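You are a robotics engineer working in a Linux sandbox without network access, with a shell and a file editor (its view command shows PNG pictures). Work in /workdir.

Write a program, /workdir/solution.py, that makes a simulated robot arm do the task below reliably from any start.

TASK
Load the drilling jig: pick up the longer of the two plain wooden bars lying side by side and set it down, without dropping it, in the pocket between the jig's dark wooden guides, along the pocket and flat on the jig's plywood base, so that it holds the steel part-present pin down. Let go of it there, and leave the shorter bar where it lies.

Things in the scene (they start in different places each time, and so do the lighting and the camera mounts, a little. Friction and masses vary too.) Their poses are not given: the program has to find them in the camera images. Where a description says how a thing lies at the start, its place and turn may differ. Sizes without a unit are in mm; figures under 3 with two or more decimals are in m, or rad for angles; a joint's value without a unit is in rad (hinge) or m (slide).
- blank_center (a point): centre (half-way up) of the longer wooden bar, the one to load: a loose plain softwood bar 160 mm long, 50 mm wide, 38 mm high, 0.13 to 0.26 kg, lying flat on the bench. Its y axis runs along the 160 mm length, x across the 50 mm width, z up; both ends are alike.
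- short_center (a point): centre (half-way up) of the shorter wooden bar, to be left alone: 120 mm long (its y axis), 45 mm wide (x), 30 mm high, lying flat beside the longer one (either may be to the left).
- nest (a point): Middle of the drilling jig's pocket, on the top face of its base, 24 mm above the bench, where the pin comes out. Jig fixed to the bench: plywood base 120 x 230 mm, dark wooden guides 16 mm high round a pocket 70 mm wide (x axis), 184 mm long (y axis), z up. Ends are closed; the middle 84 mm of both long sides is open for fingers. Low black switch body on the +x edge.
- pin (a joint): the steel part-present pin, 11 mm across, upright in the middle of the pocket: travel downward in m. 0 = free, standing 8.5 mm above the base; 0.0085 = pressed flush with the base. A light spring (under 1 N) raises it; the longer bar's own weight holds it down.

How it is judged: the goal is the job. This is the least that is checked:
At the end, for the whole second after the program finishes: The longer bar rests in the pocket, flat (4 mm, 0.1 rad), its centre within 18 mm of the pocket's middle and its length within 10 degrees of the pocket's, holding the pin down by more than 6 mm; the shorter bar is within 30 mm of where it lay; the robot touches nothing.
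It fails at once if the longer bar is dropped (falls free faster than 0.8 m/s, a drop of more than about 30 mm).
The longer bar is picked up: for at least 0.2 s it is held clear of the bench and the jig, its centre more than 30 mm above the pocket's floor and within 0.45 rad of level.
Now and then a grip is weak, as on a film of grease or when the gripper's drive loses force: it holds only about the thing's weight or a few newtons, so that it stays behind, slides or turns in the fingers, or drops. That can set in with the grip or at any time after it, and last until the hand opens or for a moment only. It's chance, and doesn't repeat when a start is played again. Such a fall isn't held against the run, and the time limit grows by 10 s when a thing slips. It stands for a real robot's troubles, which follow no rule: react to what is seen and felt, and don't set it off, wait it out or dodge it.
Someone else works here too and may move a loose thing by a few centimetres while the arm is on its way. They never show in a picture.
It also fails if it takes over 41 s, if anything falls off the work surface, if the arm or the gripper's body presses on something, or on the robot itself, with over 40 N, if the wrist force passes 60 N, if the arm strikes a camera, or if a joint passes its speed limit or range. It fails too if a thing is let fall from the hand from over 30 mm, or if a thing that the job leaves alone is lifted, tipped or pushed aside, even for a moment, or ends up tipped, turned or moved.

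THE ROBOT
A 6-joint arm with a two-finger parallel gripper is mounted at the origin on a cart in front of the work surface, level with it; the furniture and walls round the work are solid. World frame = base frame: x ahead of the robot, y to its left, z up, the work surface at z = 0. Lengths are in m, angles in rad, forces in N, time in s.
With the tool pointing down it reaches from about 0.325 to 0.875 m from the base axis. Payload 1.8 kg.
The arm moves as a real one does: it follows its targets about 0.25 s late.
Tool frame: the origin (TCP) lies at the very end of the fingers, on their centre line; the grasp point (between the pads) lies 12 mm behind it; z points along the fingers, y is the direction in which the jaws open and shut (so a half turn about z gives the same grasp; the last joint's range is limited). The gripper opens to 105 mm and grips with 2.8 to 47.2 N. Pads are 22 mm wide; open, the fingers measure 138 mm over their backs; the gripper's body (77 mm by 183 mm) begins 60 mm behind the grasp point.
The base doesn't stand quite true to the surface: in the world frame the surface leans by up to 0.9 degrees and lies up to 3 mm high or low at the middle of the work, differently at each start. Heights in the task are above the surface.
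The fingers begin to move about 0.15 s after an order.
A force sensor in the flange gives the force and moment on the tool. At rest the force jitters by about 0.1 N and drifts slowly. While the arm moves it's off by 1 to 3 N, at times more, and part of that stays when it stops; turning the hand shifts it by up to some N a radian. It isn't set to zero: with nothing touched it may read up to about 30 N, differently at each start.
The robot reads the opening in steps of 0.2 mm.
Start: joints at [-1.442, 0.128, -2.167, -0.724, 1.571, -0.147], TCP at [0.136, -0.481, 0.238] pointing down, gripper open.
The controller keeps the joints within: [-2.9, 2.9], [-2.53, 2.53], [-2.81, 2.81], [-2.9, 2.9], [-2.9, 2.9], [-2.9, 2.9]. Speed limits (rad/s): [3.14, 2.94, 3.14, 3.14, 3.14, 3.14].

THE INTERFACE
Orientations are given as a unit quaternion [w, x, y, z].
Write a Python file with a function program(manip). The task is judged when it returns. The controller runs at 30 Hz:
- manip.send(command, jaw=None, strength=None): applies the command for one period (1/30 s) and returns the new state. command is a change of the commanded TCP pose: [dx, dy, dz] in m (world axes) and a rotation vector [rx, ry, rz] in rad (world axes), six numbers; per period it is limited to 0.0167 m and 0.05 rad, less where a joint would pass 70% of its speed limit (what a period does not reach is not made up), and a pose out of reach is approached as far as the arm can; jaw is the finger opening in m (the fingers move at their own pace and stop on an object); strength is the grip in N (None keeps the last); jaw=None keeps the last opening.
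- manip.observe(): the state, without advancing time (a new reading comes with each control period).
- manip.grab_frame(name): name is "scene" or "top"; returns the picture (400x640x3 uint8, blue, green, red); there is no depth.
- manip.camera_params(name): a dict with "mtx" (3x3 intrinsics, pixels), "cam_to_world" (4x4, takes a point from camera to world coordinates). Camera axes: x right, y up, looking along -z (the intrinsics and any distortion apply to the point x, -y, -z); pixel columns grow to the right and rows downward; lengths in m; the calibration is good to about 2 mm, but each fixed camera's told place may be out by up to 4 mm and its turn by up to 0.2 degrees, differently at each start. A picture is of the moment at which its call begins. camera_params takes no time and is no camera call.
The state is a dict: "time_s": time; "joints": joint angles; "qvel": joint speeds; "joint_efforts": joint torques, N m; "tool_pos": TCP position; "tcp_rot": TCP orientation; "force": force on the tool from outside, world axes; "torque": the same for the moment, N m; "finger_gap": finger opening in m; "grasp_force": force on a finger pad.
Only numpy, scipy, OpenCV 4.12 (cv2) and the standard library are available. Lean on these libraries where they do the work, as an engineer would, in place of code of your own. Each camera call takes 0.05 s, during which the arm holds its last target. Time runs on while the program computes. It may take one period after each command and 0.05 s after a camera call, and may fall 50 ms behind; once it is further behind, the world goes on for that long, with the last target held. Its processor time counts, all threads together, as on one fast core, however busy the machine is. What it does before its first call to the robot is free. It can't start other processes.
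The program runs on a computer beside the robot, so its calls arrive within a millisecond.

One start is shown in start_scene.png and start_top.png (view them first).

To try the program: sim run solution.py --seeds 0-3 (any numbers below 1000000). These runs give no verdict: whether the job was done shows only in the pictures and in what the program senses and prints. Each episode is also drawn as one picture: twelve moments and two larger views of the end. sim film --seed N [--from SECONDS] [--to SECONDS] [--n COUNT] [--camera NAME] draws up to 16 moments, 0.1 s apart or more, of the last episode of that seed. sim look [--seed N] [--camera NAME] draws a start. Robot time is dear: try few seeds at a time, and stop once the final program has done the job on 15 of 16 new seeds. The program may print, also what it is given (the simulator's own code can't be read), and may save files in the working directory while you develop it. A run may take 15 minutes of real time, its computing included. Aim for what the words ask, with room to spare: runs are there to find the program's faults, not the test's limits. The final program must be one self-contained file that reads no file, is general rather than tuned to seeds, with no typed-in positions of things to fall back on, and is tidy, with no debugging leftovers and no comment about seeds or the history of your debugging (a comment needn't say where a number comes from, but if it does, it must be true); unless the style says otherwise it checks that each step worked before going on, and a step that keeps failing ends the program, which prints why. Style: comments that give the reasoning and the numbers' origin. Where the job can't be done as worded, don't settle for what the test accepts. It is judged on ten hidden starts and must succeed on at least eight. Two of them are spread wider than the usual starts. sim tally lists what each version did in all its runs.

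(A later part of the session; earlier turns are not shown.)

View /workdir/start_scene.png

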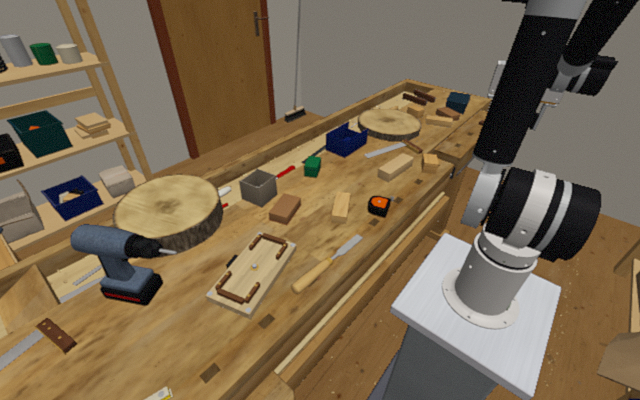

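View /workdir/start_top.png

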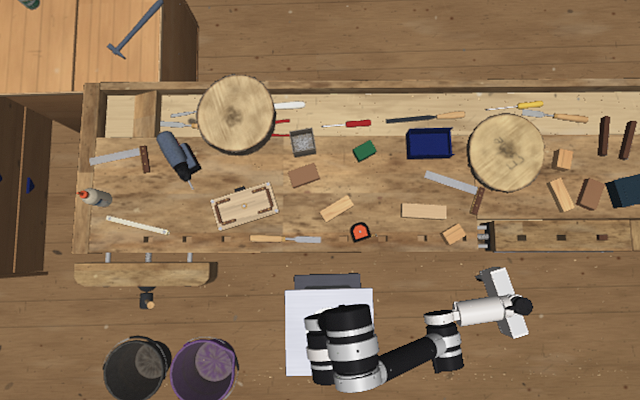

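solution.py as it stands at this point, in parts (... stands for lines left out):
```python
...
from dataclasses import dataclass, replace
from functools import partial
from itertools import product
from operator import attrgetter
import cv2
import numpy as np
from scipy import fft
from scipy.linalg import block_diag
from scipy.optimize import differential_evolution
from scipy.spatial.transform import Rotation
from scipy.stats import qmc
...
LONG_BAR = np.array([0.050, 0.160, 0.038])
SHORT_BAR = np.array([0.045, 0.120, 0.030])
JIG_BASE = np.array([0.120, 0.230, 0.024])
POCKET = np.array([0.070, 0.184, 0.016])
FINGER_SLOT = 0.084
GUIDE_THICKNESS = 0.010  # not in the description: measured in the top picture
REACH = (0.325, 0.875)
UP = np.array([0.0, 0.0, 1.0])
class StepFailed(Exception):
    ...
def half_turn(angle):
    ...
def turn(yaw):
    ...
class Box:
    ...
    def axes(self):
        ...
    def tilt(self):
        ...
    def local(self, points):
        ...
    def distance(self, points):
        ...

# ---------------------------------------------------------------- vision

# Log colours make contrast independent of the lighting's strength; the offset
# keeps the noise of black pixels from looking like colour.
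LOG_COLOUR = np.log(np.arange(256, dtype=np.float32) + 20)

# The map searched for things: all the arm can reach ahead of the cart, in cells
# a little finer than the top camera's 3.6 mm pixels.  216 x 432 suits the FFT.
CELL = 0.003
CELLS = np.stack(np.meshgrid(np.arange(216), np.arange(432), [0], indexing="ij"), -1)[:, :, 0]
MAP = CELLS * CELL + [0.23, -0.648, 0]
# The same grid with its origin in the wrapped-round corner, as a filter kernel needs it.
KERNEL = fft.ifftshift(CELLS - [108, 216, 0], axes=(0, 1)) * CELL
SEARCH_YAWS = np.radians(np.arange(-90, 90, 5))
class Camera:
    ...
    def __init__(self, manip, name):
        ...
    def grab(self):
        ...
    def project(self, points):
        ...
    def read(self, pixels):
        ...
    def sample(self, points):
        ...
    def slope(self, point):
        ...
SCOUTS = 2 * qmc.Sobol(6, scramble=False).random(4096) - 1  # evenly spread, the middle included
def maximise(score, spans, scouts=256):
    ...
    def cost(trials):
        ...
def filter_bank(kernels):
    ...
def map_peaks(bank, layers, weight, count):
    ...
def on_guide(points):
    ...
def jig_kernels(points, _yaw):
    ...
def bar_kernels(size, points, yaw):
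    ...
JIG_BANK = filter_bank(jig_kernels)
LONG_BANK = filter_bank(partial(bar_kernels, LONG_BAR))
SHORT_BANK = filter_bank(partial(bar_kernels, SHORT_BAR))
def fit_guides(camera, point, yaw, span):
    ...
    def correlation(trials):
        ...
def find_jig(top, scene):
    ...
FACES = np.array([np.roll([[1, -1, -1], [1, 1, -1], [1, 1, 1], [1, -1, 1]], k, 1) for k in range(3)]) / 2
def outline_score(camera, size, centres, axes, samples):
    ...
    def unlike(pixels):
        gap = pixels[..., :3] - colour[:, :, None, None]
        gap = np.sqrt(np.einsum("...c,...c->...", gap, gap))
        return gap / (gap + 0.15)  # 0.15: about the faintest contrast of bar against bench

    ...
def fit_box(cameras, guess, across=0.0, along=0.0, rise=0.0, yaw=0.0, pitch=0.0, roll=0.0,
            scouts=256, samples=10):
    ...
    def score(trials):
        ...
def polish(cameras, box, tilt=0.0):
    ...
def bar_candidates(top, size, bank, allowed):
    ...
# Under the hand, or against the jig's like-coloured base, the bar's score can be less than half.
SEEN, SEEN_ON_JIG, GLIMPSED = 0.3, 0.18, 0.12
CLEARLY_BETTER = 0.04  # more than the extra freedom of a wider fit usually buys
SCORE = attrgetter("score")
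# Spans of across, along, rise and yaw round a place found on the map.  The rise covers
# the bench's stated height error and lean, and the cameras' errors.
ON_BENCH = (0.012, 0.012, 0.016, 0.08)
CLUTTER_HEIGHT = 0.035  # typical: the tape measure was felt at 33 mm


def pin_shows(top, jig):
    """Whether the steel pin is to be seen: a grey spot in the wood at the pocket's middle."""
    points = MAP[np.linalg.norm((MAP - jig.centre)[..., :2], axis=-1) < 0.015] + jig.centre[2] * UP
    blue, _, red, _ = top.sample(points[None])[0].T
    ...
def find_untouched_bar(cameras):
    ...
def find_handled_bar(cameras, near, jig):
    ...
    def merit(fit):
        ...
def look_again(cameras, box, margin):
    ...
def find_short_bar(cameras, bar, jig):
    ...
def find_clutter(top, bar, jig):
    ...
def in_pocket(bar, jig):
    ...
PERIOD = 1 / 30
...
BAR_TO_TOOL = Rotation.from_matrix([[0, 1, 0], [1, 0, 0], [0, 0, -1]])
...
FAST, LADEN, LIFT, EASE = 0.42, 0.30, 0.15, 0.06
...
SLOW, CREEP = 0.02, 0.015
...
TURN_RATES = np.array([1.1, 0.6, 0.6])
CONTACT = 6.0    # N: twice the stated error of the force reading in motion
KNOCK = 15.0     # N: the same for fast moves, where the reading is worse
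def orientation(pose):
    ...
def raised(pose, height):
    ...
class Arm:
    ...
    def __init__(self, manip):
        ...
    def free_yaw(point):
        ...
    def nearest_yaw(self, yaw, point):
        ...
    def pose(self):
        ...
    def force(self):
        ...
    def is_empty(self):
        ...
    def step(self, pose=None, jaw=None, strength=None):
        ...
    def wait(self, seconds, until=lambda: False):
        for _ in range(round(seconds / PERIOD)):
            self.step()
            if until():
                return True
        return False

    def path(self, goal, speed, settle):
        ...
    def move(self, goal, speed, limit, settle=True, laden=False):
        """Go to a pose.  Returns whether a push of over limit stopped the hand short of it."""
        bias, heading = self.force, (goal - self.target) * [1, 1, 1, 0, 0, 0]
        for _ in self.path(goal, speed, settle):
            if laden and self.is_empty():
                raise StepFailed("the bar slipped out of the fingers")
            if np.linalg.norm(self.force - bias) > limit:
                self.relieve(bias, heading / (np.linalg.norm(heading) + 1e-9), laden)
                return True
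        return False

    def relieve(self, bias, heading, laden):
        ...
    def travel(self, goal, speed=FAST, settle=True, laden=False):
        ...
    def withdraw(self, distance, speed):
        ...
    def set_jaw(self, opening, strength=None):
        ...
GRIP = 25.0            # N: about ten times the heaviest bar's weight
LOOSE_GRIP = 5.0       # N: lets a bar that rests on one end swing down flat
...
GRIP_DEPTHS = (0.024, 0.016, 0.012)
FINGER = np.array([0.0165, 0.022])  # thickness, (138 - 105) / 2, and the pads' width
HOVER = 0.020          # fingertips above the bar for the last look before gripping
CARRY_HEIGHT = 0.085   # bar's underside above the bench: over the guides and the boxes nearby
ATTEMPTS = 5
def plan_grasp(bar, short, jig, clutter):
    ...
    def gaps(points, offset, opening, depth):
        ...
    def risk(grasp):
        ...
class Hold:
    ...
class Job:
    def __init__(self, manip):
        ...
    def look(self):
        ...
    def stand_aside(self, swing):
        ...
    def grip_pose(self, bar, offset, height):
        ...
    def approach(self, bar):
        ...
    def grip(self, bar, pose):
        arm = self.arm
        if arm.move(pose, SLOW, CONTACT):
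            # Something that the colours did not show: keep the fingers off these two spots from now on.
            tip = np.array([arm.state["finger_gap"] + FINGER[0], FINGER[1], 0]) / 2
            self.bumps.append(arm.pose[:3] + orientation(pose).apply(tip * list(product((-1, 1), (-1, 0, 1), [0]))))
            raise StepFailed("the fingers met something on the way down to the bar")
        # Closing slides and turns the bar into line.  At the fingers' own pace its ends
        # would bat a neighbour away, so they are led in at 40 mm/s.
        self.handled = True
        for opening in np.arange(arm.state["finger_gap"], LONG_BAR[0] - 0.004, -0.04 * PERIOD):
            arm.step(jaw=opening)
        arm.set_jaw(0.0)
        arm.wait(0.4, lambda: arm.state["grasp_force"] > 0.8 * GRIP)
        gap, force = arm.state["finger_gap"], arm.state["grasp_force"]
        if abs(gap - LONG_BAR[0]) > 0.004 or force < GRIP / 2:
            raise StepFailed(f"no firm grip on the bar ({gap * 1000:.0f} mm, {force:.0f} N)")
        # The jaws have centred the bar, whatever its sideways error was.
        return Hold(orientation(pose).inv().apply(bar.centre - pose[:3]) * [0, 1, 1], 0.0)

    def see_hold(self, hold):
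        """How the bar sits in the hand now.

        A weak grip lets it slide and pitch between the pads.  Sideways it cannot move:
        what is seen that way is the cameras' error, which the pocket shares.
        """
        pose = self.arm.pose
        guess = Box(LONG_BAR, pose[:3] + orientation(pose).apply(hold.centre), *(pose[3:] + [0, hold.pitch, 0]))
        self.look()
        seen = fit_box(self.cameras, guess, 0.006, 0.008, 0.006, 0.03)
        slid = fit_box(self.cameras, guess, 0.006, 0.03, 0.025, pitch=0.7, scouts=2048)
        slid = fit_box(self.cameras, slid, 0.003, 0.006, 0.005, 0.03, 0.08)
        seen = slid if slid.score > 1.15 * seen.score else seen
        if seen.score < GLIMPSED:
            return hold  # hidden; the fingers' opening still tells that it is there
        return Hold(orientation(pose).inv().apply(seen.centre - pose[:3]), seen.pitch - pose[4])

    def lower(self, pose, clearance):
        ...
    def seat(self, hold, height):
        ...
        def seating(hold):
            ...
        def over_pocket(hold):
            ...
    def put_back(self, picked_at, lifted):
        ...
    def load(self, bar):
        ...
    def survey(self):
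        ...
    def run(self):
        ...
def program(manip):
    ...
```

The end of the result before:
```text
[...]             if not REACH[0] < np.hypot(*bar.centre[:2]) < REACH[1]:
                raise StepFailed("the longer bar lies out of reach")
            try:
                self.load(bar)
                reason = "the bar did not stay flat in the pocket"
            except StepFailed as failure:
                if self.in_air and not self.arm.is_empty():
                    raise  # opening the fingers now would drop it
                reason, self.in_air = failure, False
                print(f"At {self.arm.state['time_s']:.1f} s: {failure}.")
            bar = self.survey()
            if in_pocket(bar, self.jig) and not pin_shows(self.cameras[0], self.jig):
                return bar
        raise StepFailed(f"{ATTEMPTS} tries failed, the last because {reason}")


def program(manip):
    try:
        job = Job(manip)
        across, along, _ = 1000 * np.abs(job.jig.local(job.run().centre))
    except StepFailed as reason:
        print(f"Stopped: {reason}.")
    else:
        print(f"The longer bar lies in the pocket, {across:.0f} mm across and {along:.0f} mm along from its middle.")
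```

```bash
cd /workdir; python3 - <<'E'
def rep(a,b):
    global t
    assert a in t,a
    t=t.replace(a,b)
t=open('task.py').read()
rep('''        bias, heading = self.force, (goal - self.target) * [1, 1, 1, 0, 0, 0]
''','''        bias, heading = self.force, (goal - self.target) * [1, 1, 1, 0, 0, 0]
        heading /= np.linalg.norm(heading) + 1e-9
''')
rep('''            if laden and self.is_empty():
''','''            if laden and self.is_empty():
                if heading[2] < -0.5:
                    self.relieve(bias, heading, laden=False)  # or the shut fingers would land on the bar
''')
rep("self.relieve(bias, heading / (np.linalg.norm(heading) + 1e-9), laden)","self.relieve(bias, heading, laden)")
rep("# typical: the tape measure was felt at 33 mm","# about the height of the tape measure and the small boxes")
rep('''            if until():
                return True
        return False
''','''            if until():
                return
''')
open('task.py','w').write(t)
t=open('vision.py').read()
rep("# 0.15: about the faintest contrast of bar against bench","# levels off early, so that faint edges count too")
rep('''# The map searched for things: all the arm can reach ahead of the cart, in cells
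# a little finer''','''# The map searched for things: the bench out to the arm's reach and 0.65 m to either side, in cells
# a little finer''')
open('vision.py','w').write(t)
E
cat vision.py task.py | grep -v '#DBG' > solution.py; awk 'length>120' solution.py; sim run solution.py --seeds 1000-1007 | grep -v drawn
cat > ends.py <<'E'
import cv2,glob,numpy as np,os,sys
ims=[]
for s in range(int(sys.argv[1]),int(sys.argv[2])+1):
    f=max(glob.glob(f'pics/film_*_{s}.png'),key=os.path.getmtime);im=cv2.imread(f)
    a=cv2.resize(im[55:150,85:235],(480,304),interpolation=cv2.INTER_CUBIC);b=cv2.resize(im[785:975,770:1070],(480,304),interpolation=cv2.INTER_CUBIC)
    b=cv2.resize(im[675+110:675+330,600+150:600+470],(480,330),interpolation=cv2.INTER_CUBIC);a=cv2.resize(im[55:165,75:235],(480,330),interpolation=cv2.INTER_CUBIC)
    cv2.putText(a,str(s),(5,25),0,.9,(0,255,255),2);ims.append(np.hstack([a,b]))
cv2.imwrite('m.png',np.vstack([np.hstack(ims[i:i+2]) for i in range(0,len(ims),2)]))
E
python3 ends.py 1000 1007
```

View /workdir/m.png

```text
seed 1000: ran (36.53 s, 2.87 s of it while the program computed)
  peaks (forces smoothed over 0.04 s; joint_speed as a share of its limit): {'wrist_N': 16.83, 'joint_speed': 0.52}; upsets: ['blank was moved 30 mm at 1.7 s']
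  printed:
    At 3.4 s: the longer bar is no longer where it was.
    At 13.4 s: no firm grip on the bar (50 mm, 10 N).
    The longer bar lies in the pocket, 1 mm across and 1 mm along from its middle.
seed 1001: ran (25.12 s, 2.02 s of it while the program computed)
  peaks (forces smoothed over 0.04 s; joint_speed as a share of its limit): {'wrist_N': 22.92, 'joint_speed': 0.62}; upsets: ['blank was moved 31 mm at 2.1 s']
  printed:
    At 3.5 s: the longer bar is no longer where it was.
    The longer bar lies in the pocket, 0 mm across and 1 mm along from its middle.
seed 1002: ran (20.25 s, 1.52 s of it while the program computed)
  peaks (forces smoothed over 0.04 s; joint_speed as a share of its limit): {'wrist_N': 17.77, 'joint_speed': 0.35}
  printed:
    The longer bar lies in the pocket, 1 mm across and 0 mm along from its middle.
seed 1003: ran (37.52 s, 2.72 s of it while the program computed)
  peaks (forces smoothed over 0.04 s; joint_speed as a share of its limit): {'wrist_N': 16.35, 'joint_speed': 0.3}; upsets: ['blank was moved 34 mm at 1.8 s']
  printed:
    At 3.5 s: the longer bar is no longer where it was.
    At 13.7 s: no firm grip on the bar (50 mm, 6 N).
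    The longer bar lies in the pocket, 1 mm across and 1 mm along from its middle.
seed 1004: ran (25.01 s, 1.91 s of it while the program computed)
  peaks (forces smoothed over 0.04 s; joint_speed as a share of its limit): {'wrist_N': 8.46, 'joint_speed': 0.38}; upsets: ['blank was moved 32 mm at 2.0 s']
  printed:
    At 3.5 s: the longer bar is no longer where it was.
    The longer bar lies in the pocket, 1 mm across and 2 mm along from its middle.
seed 1005: ran (19.97 s, 1.6 s of it while the program computed)
  peaks (forces smoothed over 0.04 s; joint_speed as a share of its limit): {'wrist_N': 19.07, 'joint_speed': 0.36}
  printed:
    The longer bar lies in the pocket, 0 mm across and 0 mm along from its middle.
seed 1006: ran (26.4 s, 2.1 s of it while the program computed)
  peaks (forces smoothed over 0.04 s; joint_speed as a share of its limit): {'wrist_N': 20.01, 'joint_speed': 0.41}; upsets: ['blank was moved 27 mm at 1.9 s']
  printed:
    At 3.4 s: the longer bar is no longer where it was.
    The longer bar lies in the pocket, 2 mm across and 2 mm along from its middle.
seed 1007: ran (25.31 s, 1.91 s of it while the program computed)
  peaks (forces smoothed over 0.04 s; joint_speed as a share of its limit): {'wrist_N': 17.89, 'joint_speed': 0.43}; upsets: ['blank was moved 19 mm at 2.0 s']
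  printed:
    At 3.7 s: the longer bar is no longer where it was.
    The longer bar lies in the pocket, 1 mm across and 2 mm along from its middle.
8 run
```

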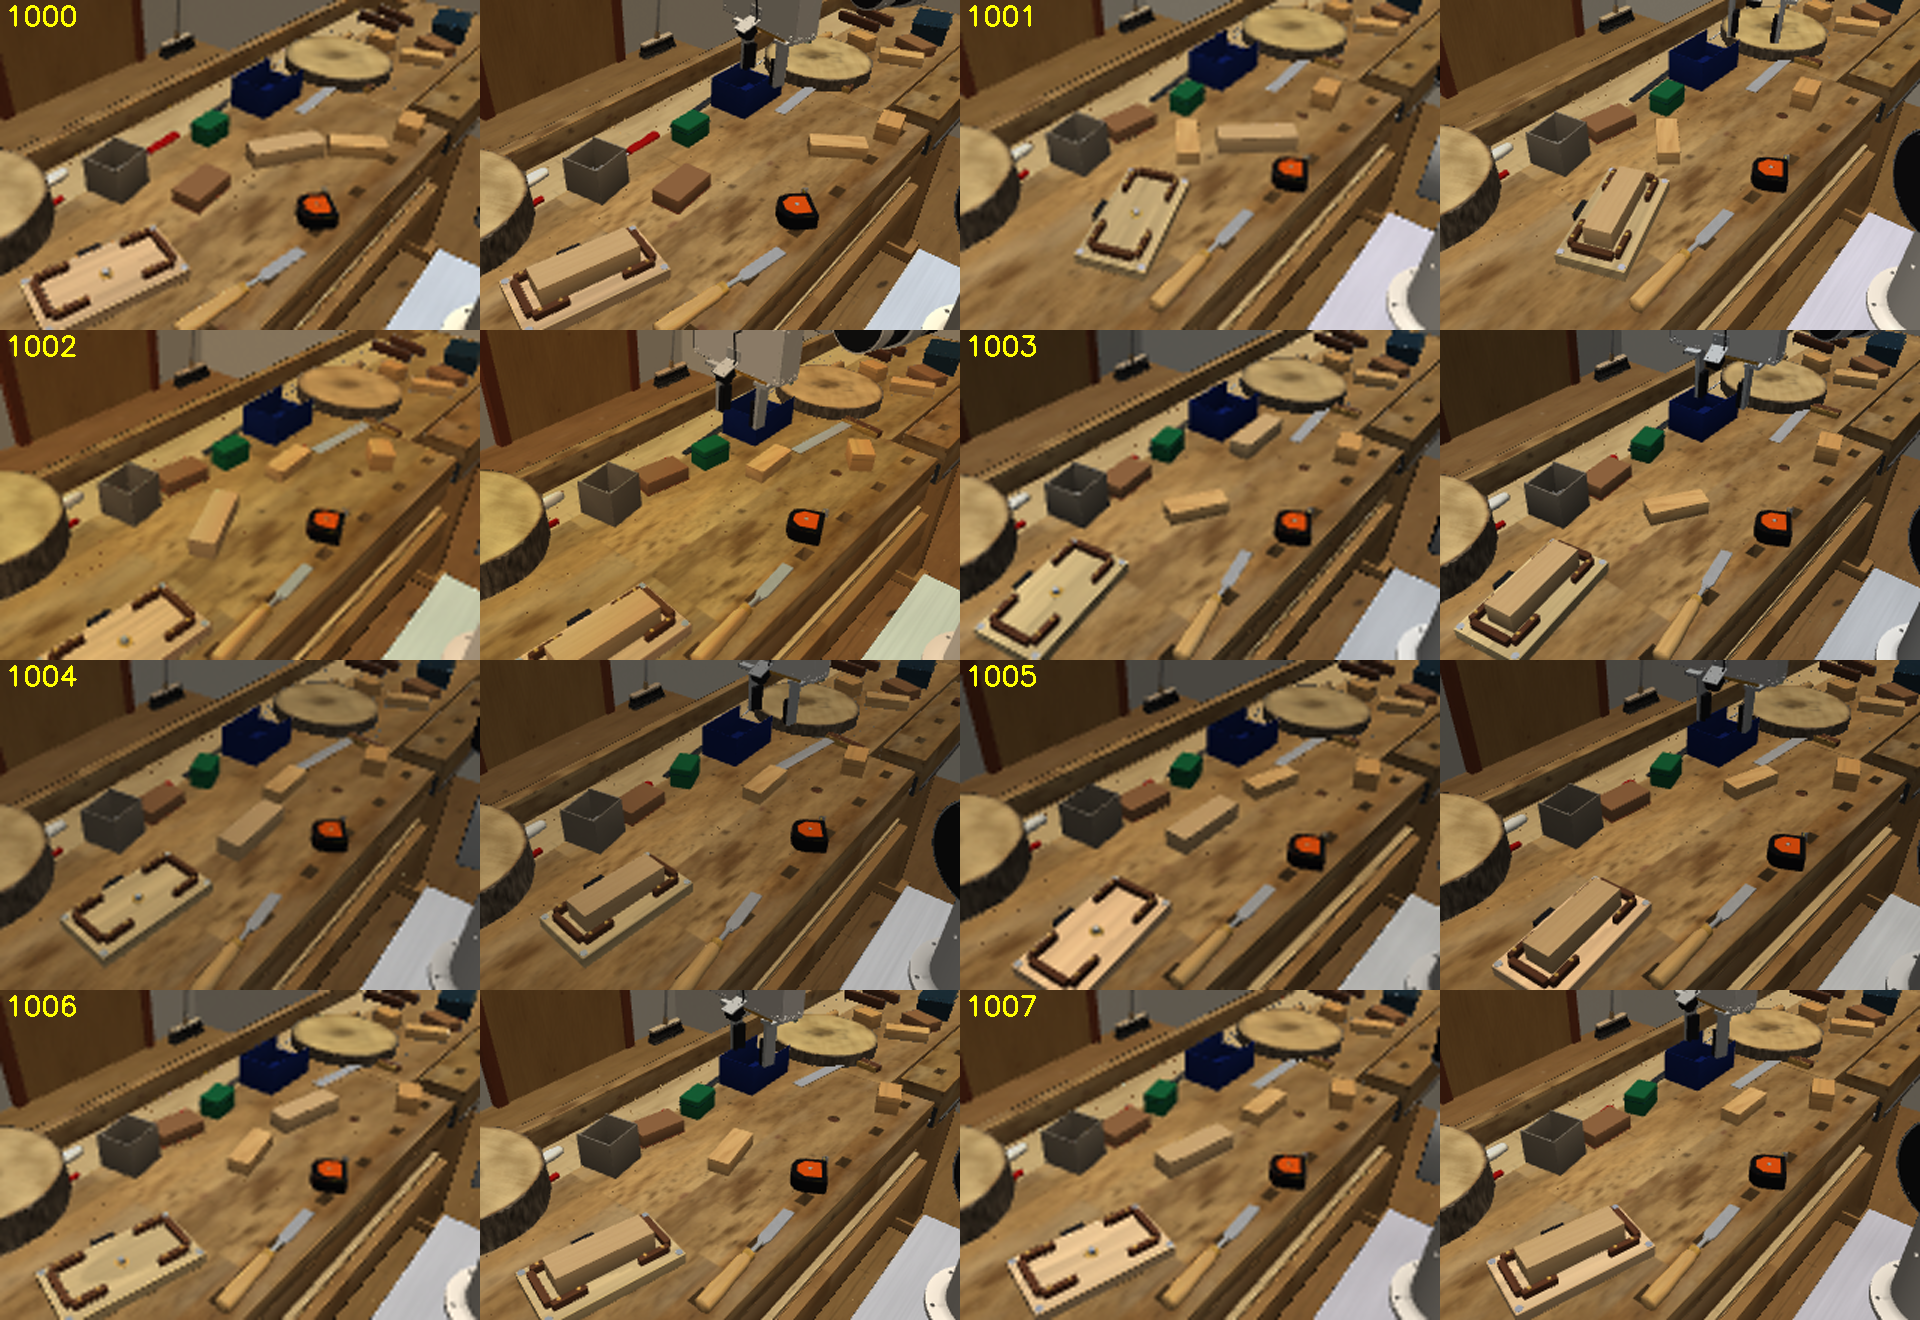

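```bash
cd /workdir; python3 - <<'E'
t=open('task.py').read()
a=t.index("        # Closing slides and turns");b=t.index("    def see_hold")
t=t[:a]+'''        self.handled = True
        opening = arm.state["finger_gap"]
        for _ in range(3):
            # Closing slides and turns the bar into line.  At the fingers' own pace its ends
            # would bat a neighbour away, so they are led in at 40 mm/s.
            for jaw in np.arange(opening, LONG_BAR[0] - 0.004, -0.04 * PERIOD):
                arm.step(jaw=jaw)
            arm.set_jaw(0.0)
            gap, force = arm.state["finger_gap"], arm.state["grasp_force"]
            if abs(gap - LONG_BAR[0]) > 0.004:
                raise StepFailed(f"the fingers closed to {gap * 1000:.0f} mm, which is not the bar's width")
            if force > 0.8 * GRIP:
                # The jaws have centred the bar, whatever its sideways error was.
                return Hold(orientation(pose).inv().apply(bar.centre - pose[:3]) * [0, 1, 1], 0.0)
            print(f"The grip reached only {force:.0f} N; opening and gripping again.")
            arm.set_jaw(opening)
        raise StepFailed("the grip stays weak")

'''+t[b:]
a=t.index("    def wait(");b=t.index("    def path(")
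t=t[:a]+'''    def wait(self, seconds):
        for _ in range(round(seconds / PERIOD)):
            self.step()

'''+t[b:]
open('task.py','w').write(t)
E
cat vision.py task.py | grep -v '#DBG' > solution.py; python3 -m pyflakes solution.py; grep -n "wait(" solution.py; sim run solution.py --seeds 2000-2007 | grep -v drawn; sed -i 's/im\[675+110:675+330,600+150:600+470\]/im[675+110:675+358,600+120:600+480]/; s/im\[55:165,75:235\]/im[55:179,60:240]/' ends.py; python3 ends.py 2000 2007
```

View /workdir/m.png

```text
500:    def wait(self, seconds):
568:        self.wait(0.25)  # they begin to move after 0.15 s
571:            self.wait(0.1)
seed 2000: ran (24.6 s, 1.9 s of it while the program computed)
  peaks (forces smoothed over 0.04 s; joint_speed as a share of its limit): {'wrist_N': 14.28, 'joint_speed': 0.36}; upsets: ['blank was moved 18 mm at 2.3 s']
  printed:
    At 3.9 s: the longer bar is no longer where it was.
    The longer bar lies in the pocket, 1 mm across and 3 mm along from its middle.
seed 2001: ran (19.85 s, 1.52 s of it while the program computed)
  peaks (forces smoothed over 0.04 s; joint_speed as a share of its limit): {'wrist_N': 23.07, 'joint_speed': 0.46}
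  printed:
    The longer bar lies in the pocket, 1 mm across and 1 mm along from its middle.
seed 2002: ran (20.46 s, 1.66 s of it while the program computed)
  peaks (forces smoothed over 0.04 s; joint_speed as a share of its limit): {'wrist_N': 16.15, 'joint_speed': 0.44}
  printed:
    The longer bar lies in the pocket, 1 mm across and 1 mm along from its middle.
seed 2003: ran (22.59 s, 1.66 s of it while the program computed)
  peaks (forces smoothed over 0.04 s; joint_speed as a share of its limit): {'wrist_N': 12.33, 'joint_speed': 0.47}
  printed:
    The grip reached only 12 N; opening and gripping again.
    The longer bar lies in the pocket, 1 mm across and 0 mm along from its middle.
seed 2004: ran (25.14 s, 1.77 s of it while the program computed)
  peaks (forces smoothed over 0.04 s; joint_speed as a share of its limit): {'wrist_N': 17.72, 'joint_speed': 0.29}; upsets: ['blank was moved 35 mm at 1.3 s']
  printed:
    At 2.9 s: the longer bar is no longer where it was.
    The longer bar lies in the pocket, 0 mm across and 1 mm along from its middle.
seed 2005: ran (36.74 s, 2.41 s of it while the program computed)
  peaks (forces smoothed over 0.04 s; joint_speed as a share of its limit): {'wrist_N': 16.81, 'joint_speed': 0.33}; upsets: ['blank was moved 27 mm at 2.2 s']
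  printed:
    At 3.6 s: the longer bar is no longer where it was.
    At 14.2 s: the bar slipped out of the fingers.
    The longer bar lies in the pocket, 0 mm across and 1 mm along from its middle.
seed 2006: ran (25.5 s, 2.13 s of it while the program computed)
  peaks (forces smoothed over 0.04 s; joint_speed as a share of its limit): {'wrist_N': 21.65, 'joint_speed': 0.38}; upsets: ['blank was moved 24 mm at 2.0 s']
  printed:
    At 3.6 s: the longer bar is no longer where it was.
    The longer bar lies in the pocket, 2 mm across and 3 mm along from its middle.
seed 2007: ran (28.9 s, 1.97 s of it while the program computed)
  peaks (forces smoothed over 0.04 s; joint_speed as a share of its limit): {'wrist_N': 15.46, 'joint_speed': 0.48}; upsets: ['blank was moved 34 mm at 2.1 s']
  printed:
    At 3.7 s: the longer bar is no longer where it was.
    The grip reached only 10 N; opening and gripping again.
    The grip reached only 7 N; opening and gripping again.
    The longer bar lies in the pocket, 1 mm across and 1 mm along from its middle.
8 run
```

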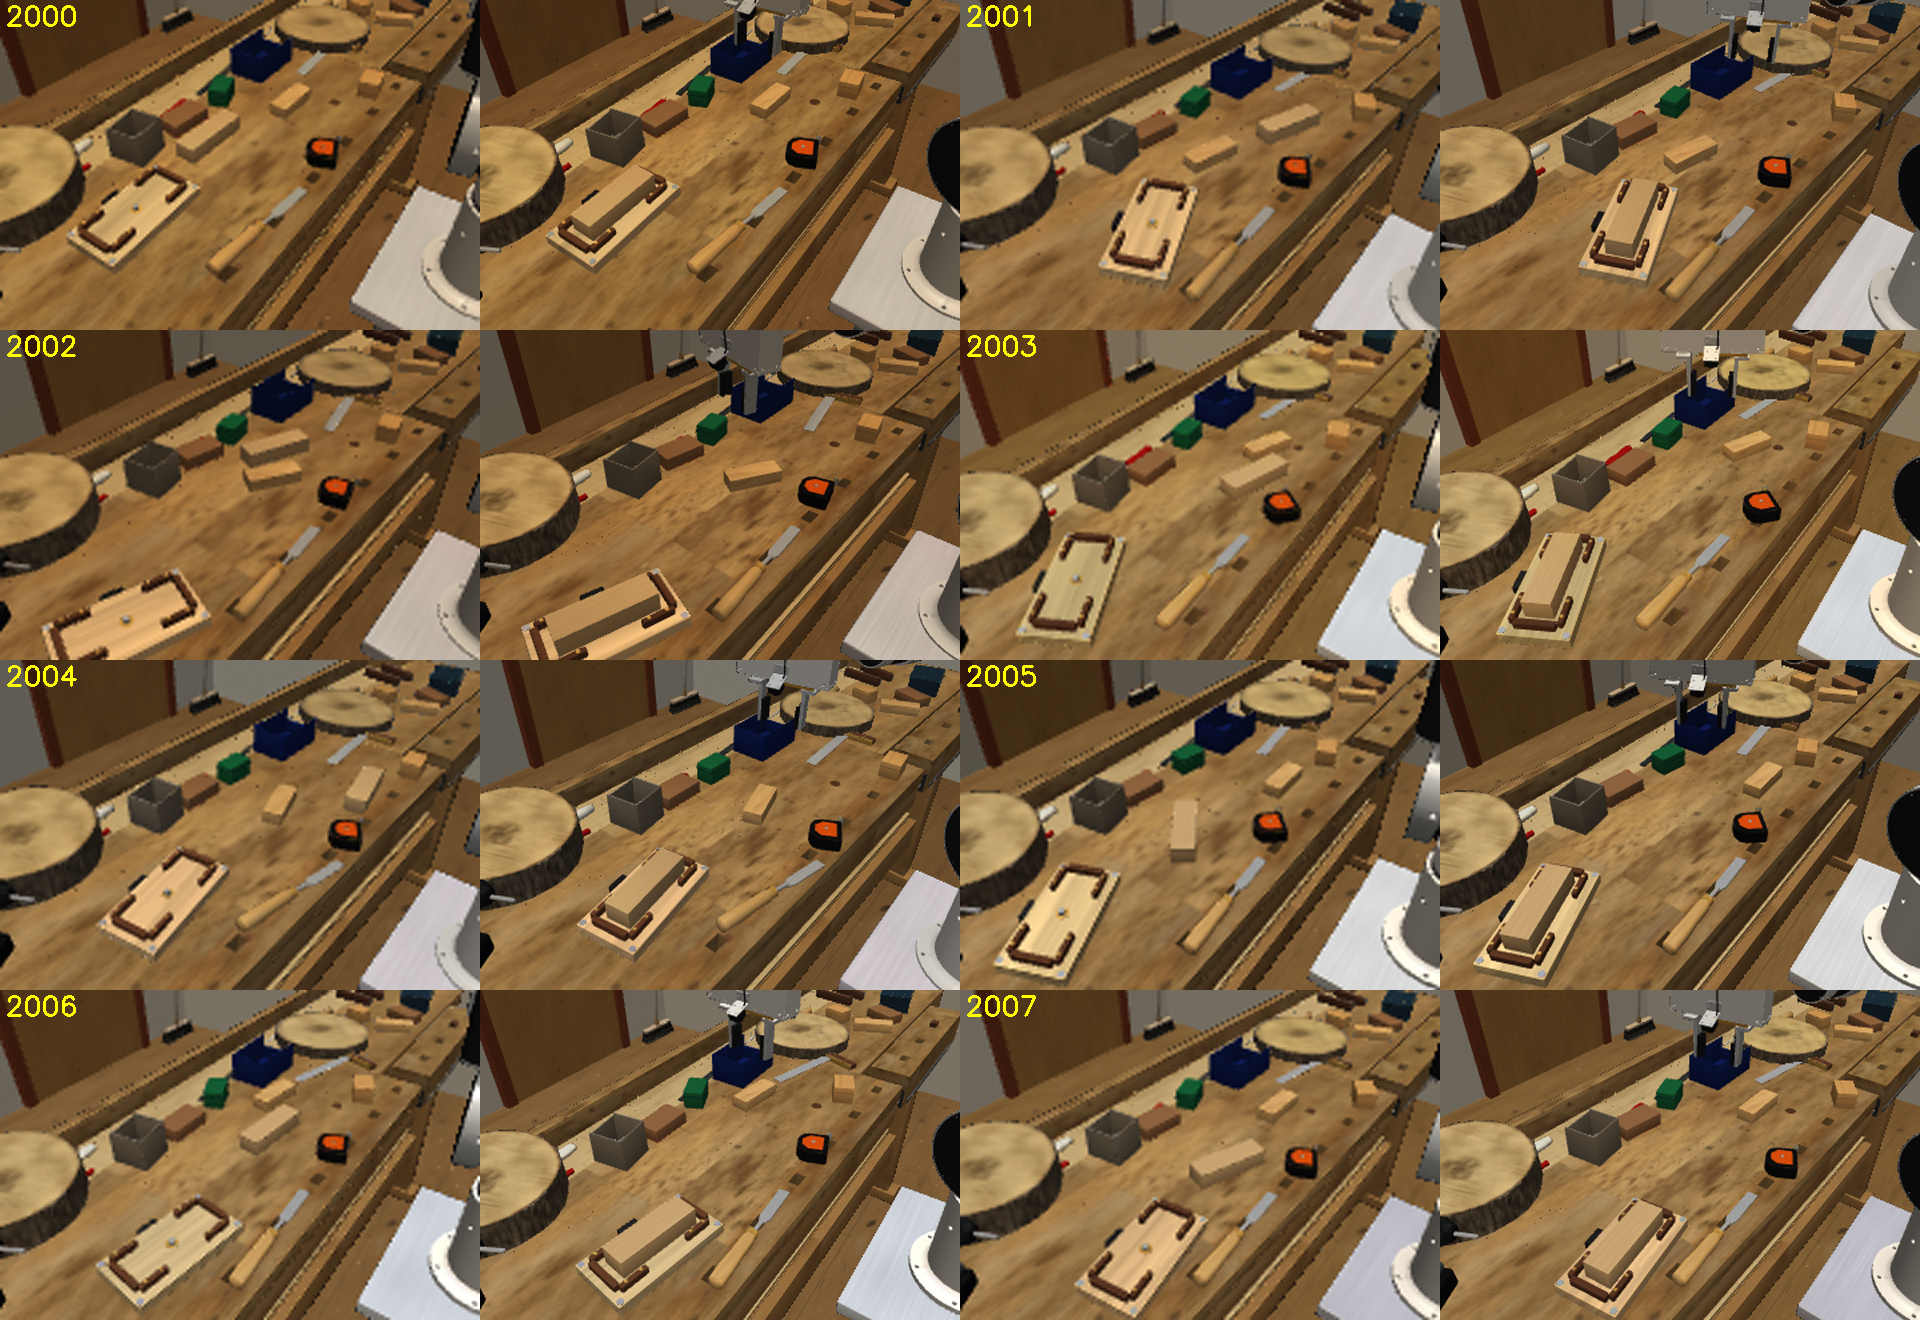

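```bash
cd /workdir; sim run solution.py --seeds 2008-2015 | grep -v drawn; python3 ends.py 2008 2015; sim tally | tail -30
```

View /workdir/m.png

```text
seed 2008: ran (21.02 s, 1.72 s of it while the program computed)
  peaks (forces smoothed over 0.04 s; joint_speed as a share of its limit): {'wrist_N': 15.47, 'joint_speed': 0.34}
  printed:
    The longer bar lies in the pocket, 0 mm across and 1 mm along from its middle.
seed 2009: ran (26.57 s, 2.73 s of it while the program computed)
  peaks (forces smoothed over 0.04 s; joint_speed as a share of its limit): {'wrist_N': 18.67, 'joint_speed': 0.39}; upsets: ['blank was moved 31 mm at 2.4 s']
  printed:
    At 4.0 s: the longer bar is no longer where it was.
    The longer bar lies in the pocket, 1 mm across and 1 mm along from its middle.
seed 2010: ran (20.82 s, 2.18 s of it while the program computed)
  peaks (forces smoothed over 0.04 s; joint_speed as a share of its limit): {'wrist_N': 12.15, 'joint_speed': 0.34}
  printed:
    The longer bar lies in the pocket, 2 mm across and 0 mm along from its middle.
seed 2011: ran (25.3 s, 2.23 s of it while the program computed)
  peaks (forces smoothed over 0.04 s; joint_speed as a share of its limit): {'wrist_N': 16.93, 'joint_speed': 0.29}; upsets: ['blank was moved 30 mm at 2.4 s']
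  printed:
    At 3.8 s: the longer bar is no longer where it was.
    The longer bar lies in the pocket, 2 mm across and 0 mm along from its middle.
seed 2012: ran (20.0 s, 1.53 s of it while the program computed)
  peaks (forces smoothed over 0.04 s; joint_speed as a share of its limit): {'wrist_N': 18.6, 'joint_speed': 0.37}
  printed:
    The longer bar lies in the pocket, 3 mm across and 1 mm along from its middle.
seed 2013: ran (24.99 s, 2.26 s of it while the program computed)
  peaks (forces smoothed over 0.04 s; joint_speed as a share of its limit): {'wrist_N': 21.7, 'joint_speed': 0.28}; upsets: ['blank was moved 24 mm at 1.8 s']
  printed:
    At 3.4 s: the longer bar is no longer where it was.
    The longer bar lies in the pocket, 1 mm across and 3 mm along from its middle.
seed 2014: ran (25.12 s, 1.96 s of it while the program computed)
  peaks (forces smoothed over 0.04 s; joint_speed as a share of its limit): {'wrist_N': 12.96, 'joint_speed': 0.51}; upsets: ['blank was moved 28 mm at 2.0 s']
  printed:
    At 3.5 s: the longer bar is no longer where it was.
    The longer bar lies in the pocket, 1 mm across and 0 mm along from its middle.
seed 2015: ran (26.06 s, 2.19 s of it while the program computed)
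  peaks (forces smoothed over 0.04 s; joint_speed as a share of its limit): {'wrist_N': 11.34, 'joint_speed': 0.28}; upsets: ['blank was moved 31 mm at 1.9 s']
  printed:
    At 3.5 s: the longer bar is no longer where it was.
    The longer bar lies in the pocket, 1 mm across and 1 mm along from its middle.
8 run
versions 1-5: 26 runs
version 6, inj_end.py: 1 runs, on seeds 21; peak wrist force 15 N, highest fall 0 mm, largest shift of a thing to be left alone 0 mm
version 7, inj_cross.py: 1 runs, on seeds 22; peak wrist force 16 N, highest fall 0 mm, largest shift of a thing to be left alone 0 mm
version 8, inj_edge.py: 1 runs, on seeds 23; peak wrist force 16 N, highest fall 0 mm, largest shift of a thing to be left alone 0 mm
version 9, inj_guide.py: 1 runs, on seeds 24; peak wrist force 19 N, highest fall 0 mm, largest shift of a thing to be left alone 0 mm
version 10, inj_pitch.py: 1 runs, on seeds 25; peak wrist force 15 N, highest fall 0 mm, largest shift of a thing to be left alone 0 mm
version 11, inj_putback.py: 1 runs, on seeds 26; peak wrist force 14 N, highest fall 4 mm, largest shift of a thing to be left alone 0 mm
version 12, dev.py: 1 runs, on seeds 20; peak wrist force 58 N, highest fall 745 mm, largest shift of a thing to be left alone 888 mm
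version 13, inj_side.py: 1 runs, on seeds 27; peak wrist force 14 N, highest fall 0 mm, largest shift of a thing to be left alone 0 mm
version 14, inj_putback.py: 1 runs, on seeds 28; peak wrist force 17 N, highest fall 0 mm, largest shift of a thing to be left alone 0 mm
version 15, dev.py: 2 runs, on seeds 3,20; peak wrist force 19 N, highest fall 0 mm, largest shift of a thing to be left alone 0 mm
version 16, solution.py: 8 runs, on seeds 1000-1007; peak wrist force 23 N, highest fall 0 mm, largest shift of a thing to be left alone 0 mm
version 17, solution.py as it stands: 16 runs, on seeds 2000-2015; peak wrist force 23 N, highest fall 12 mm, largest shift of a thing to be left alone 1 mm
```

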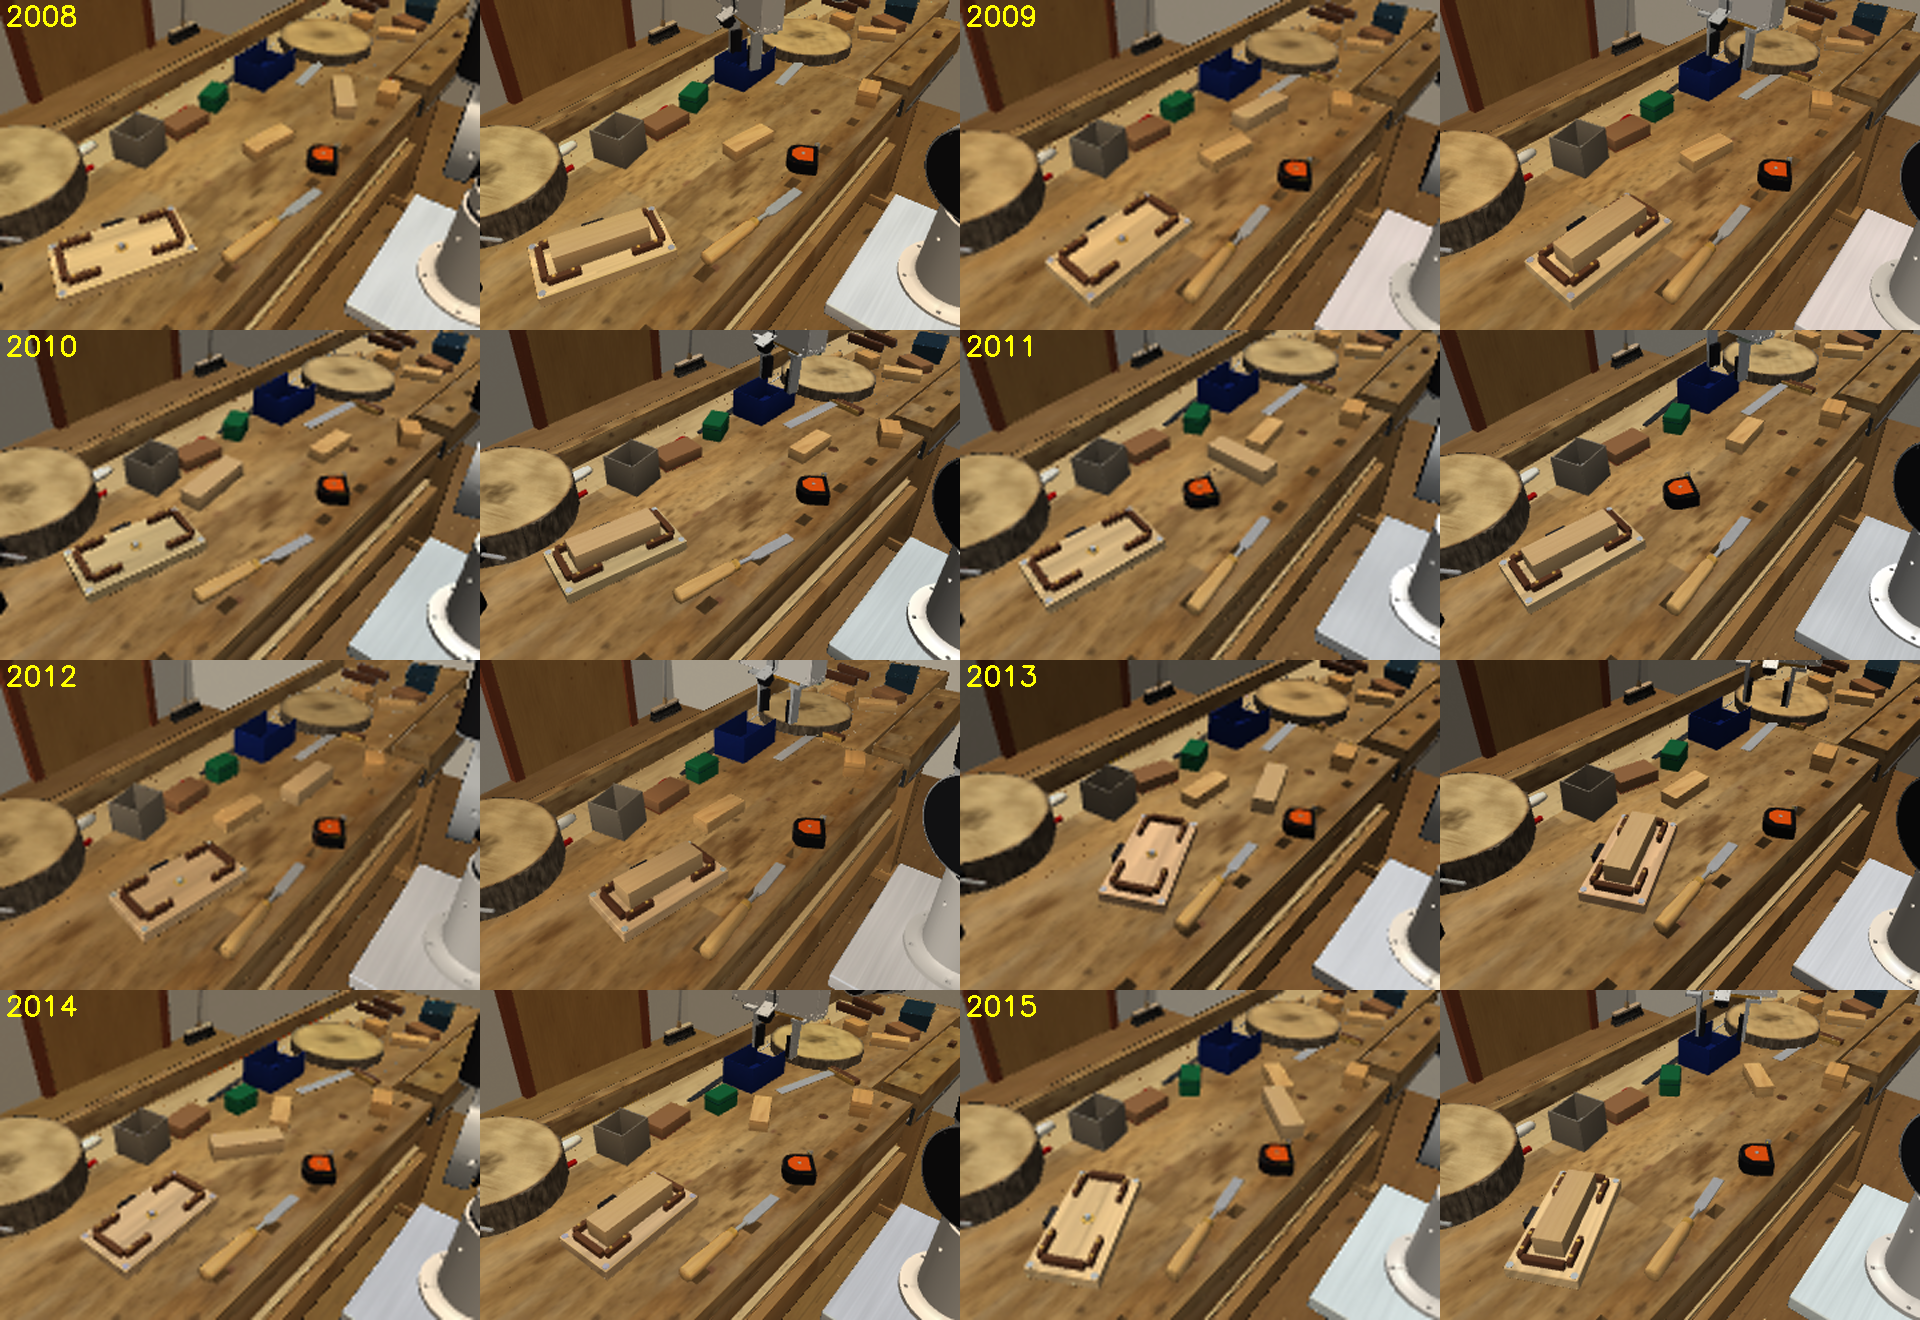

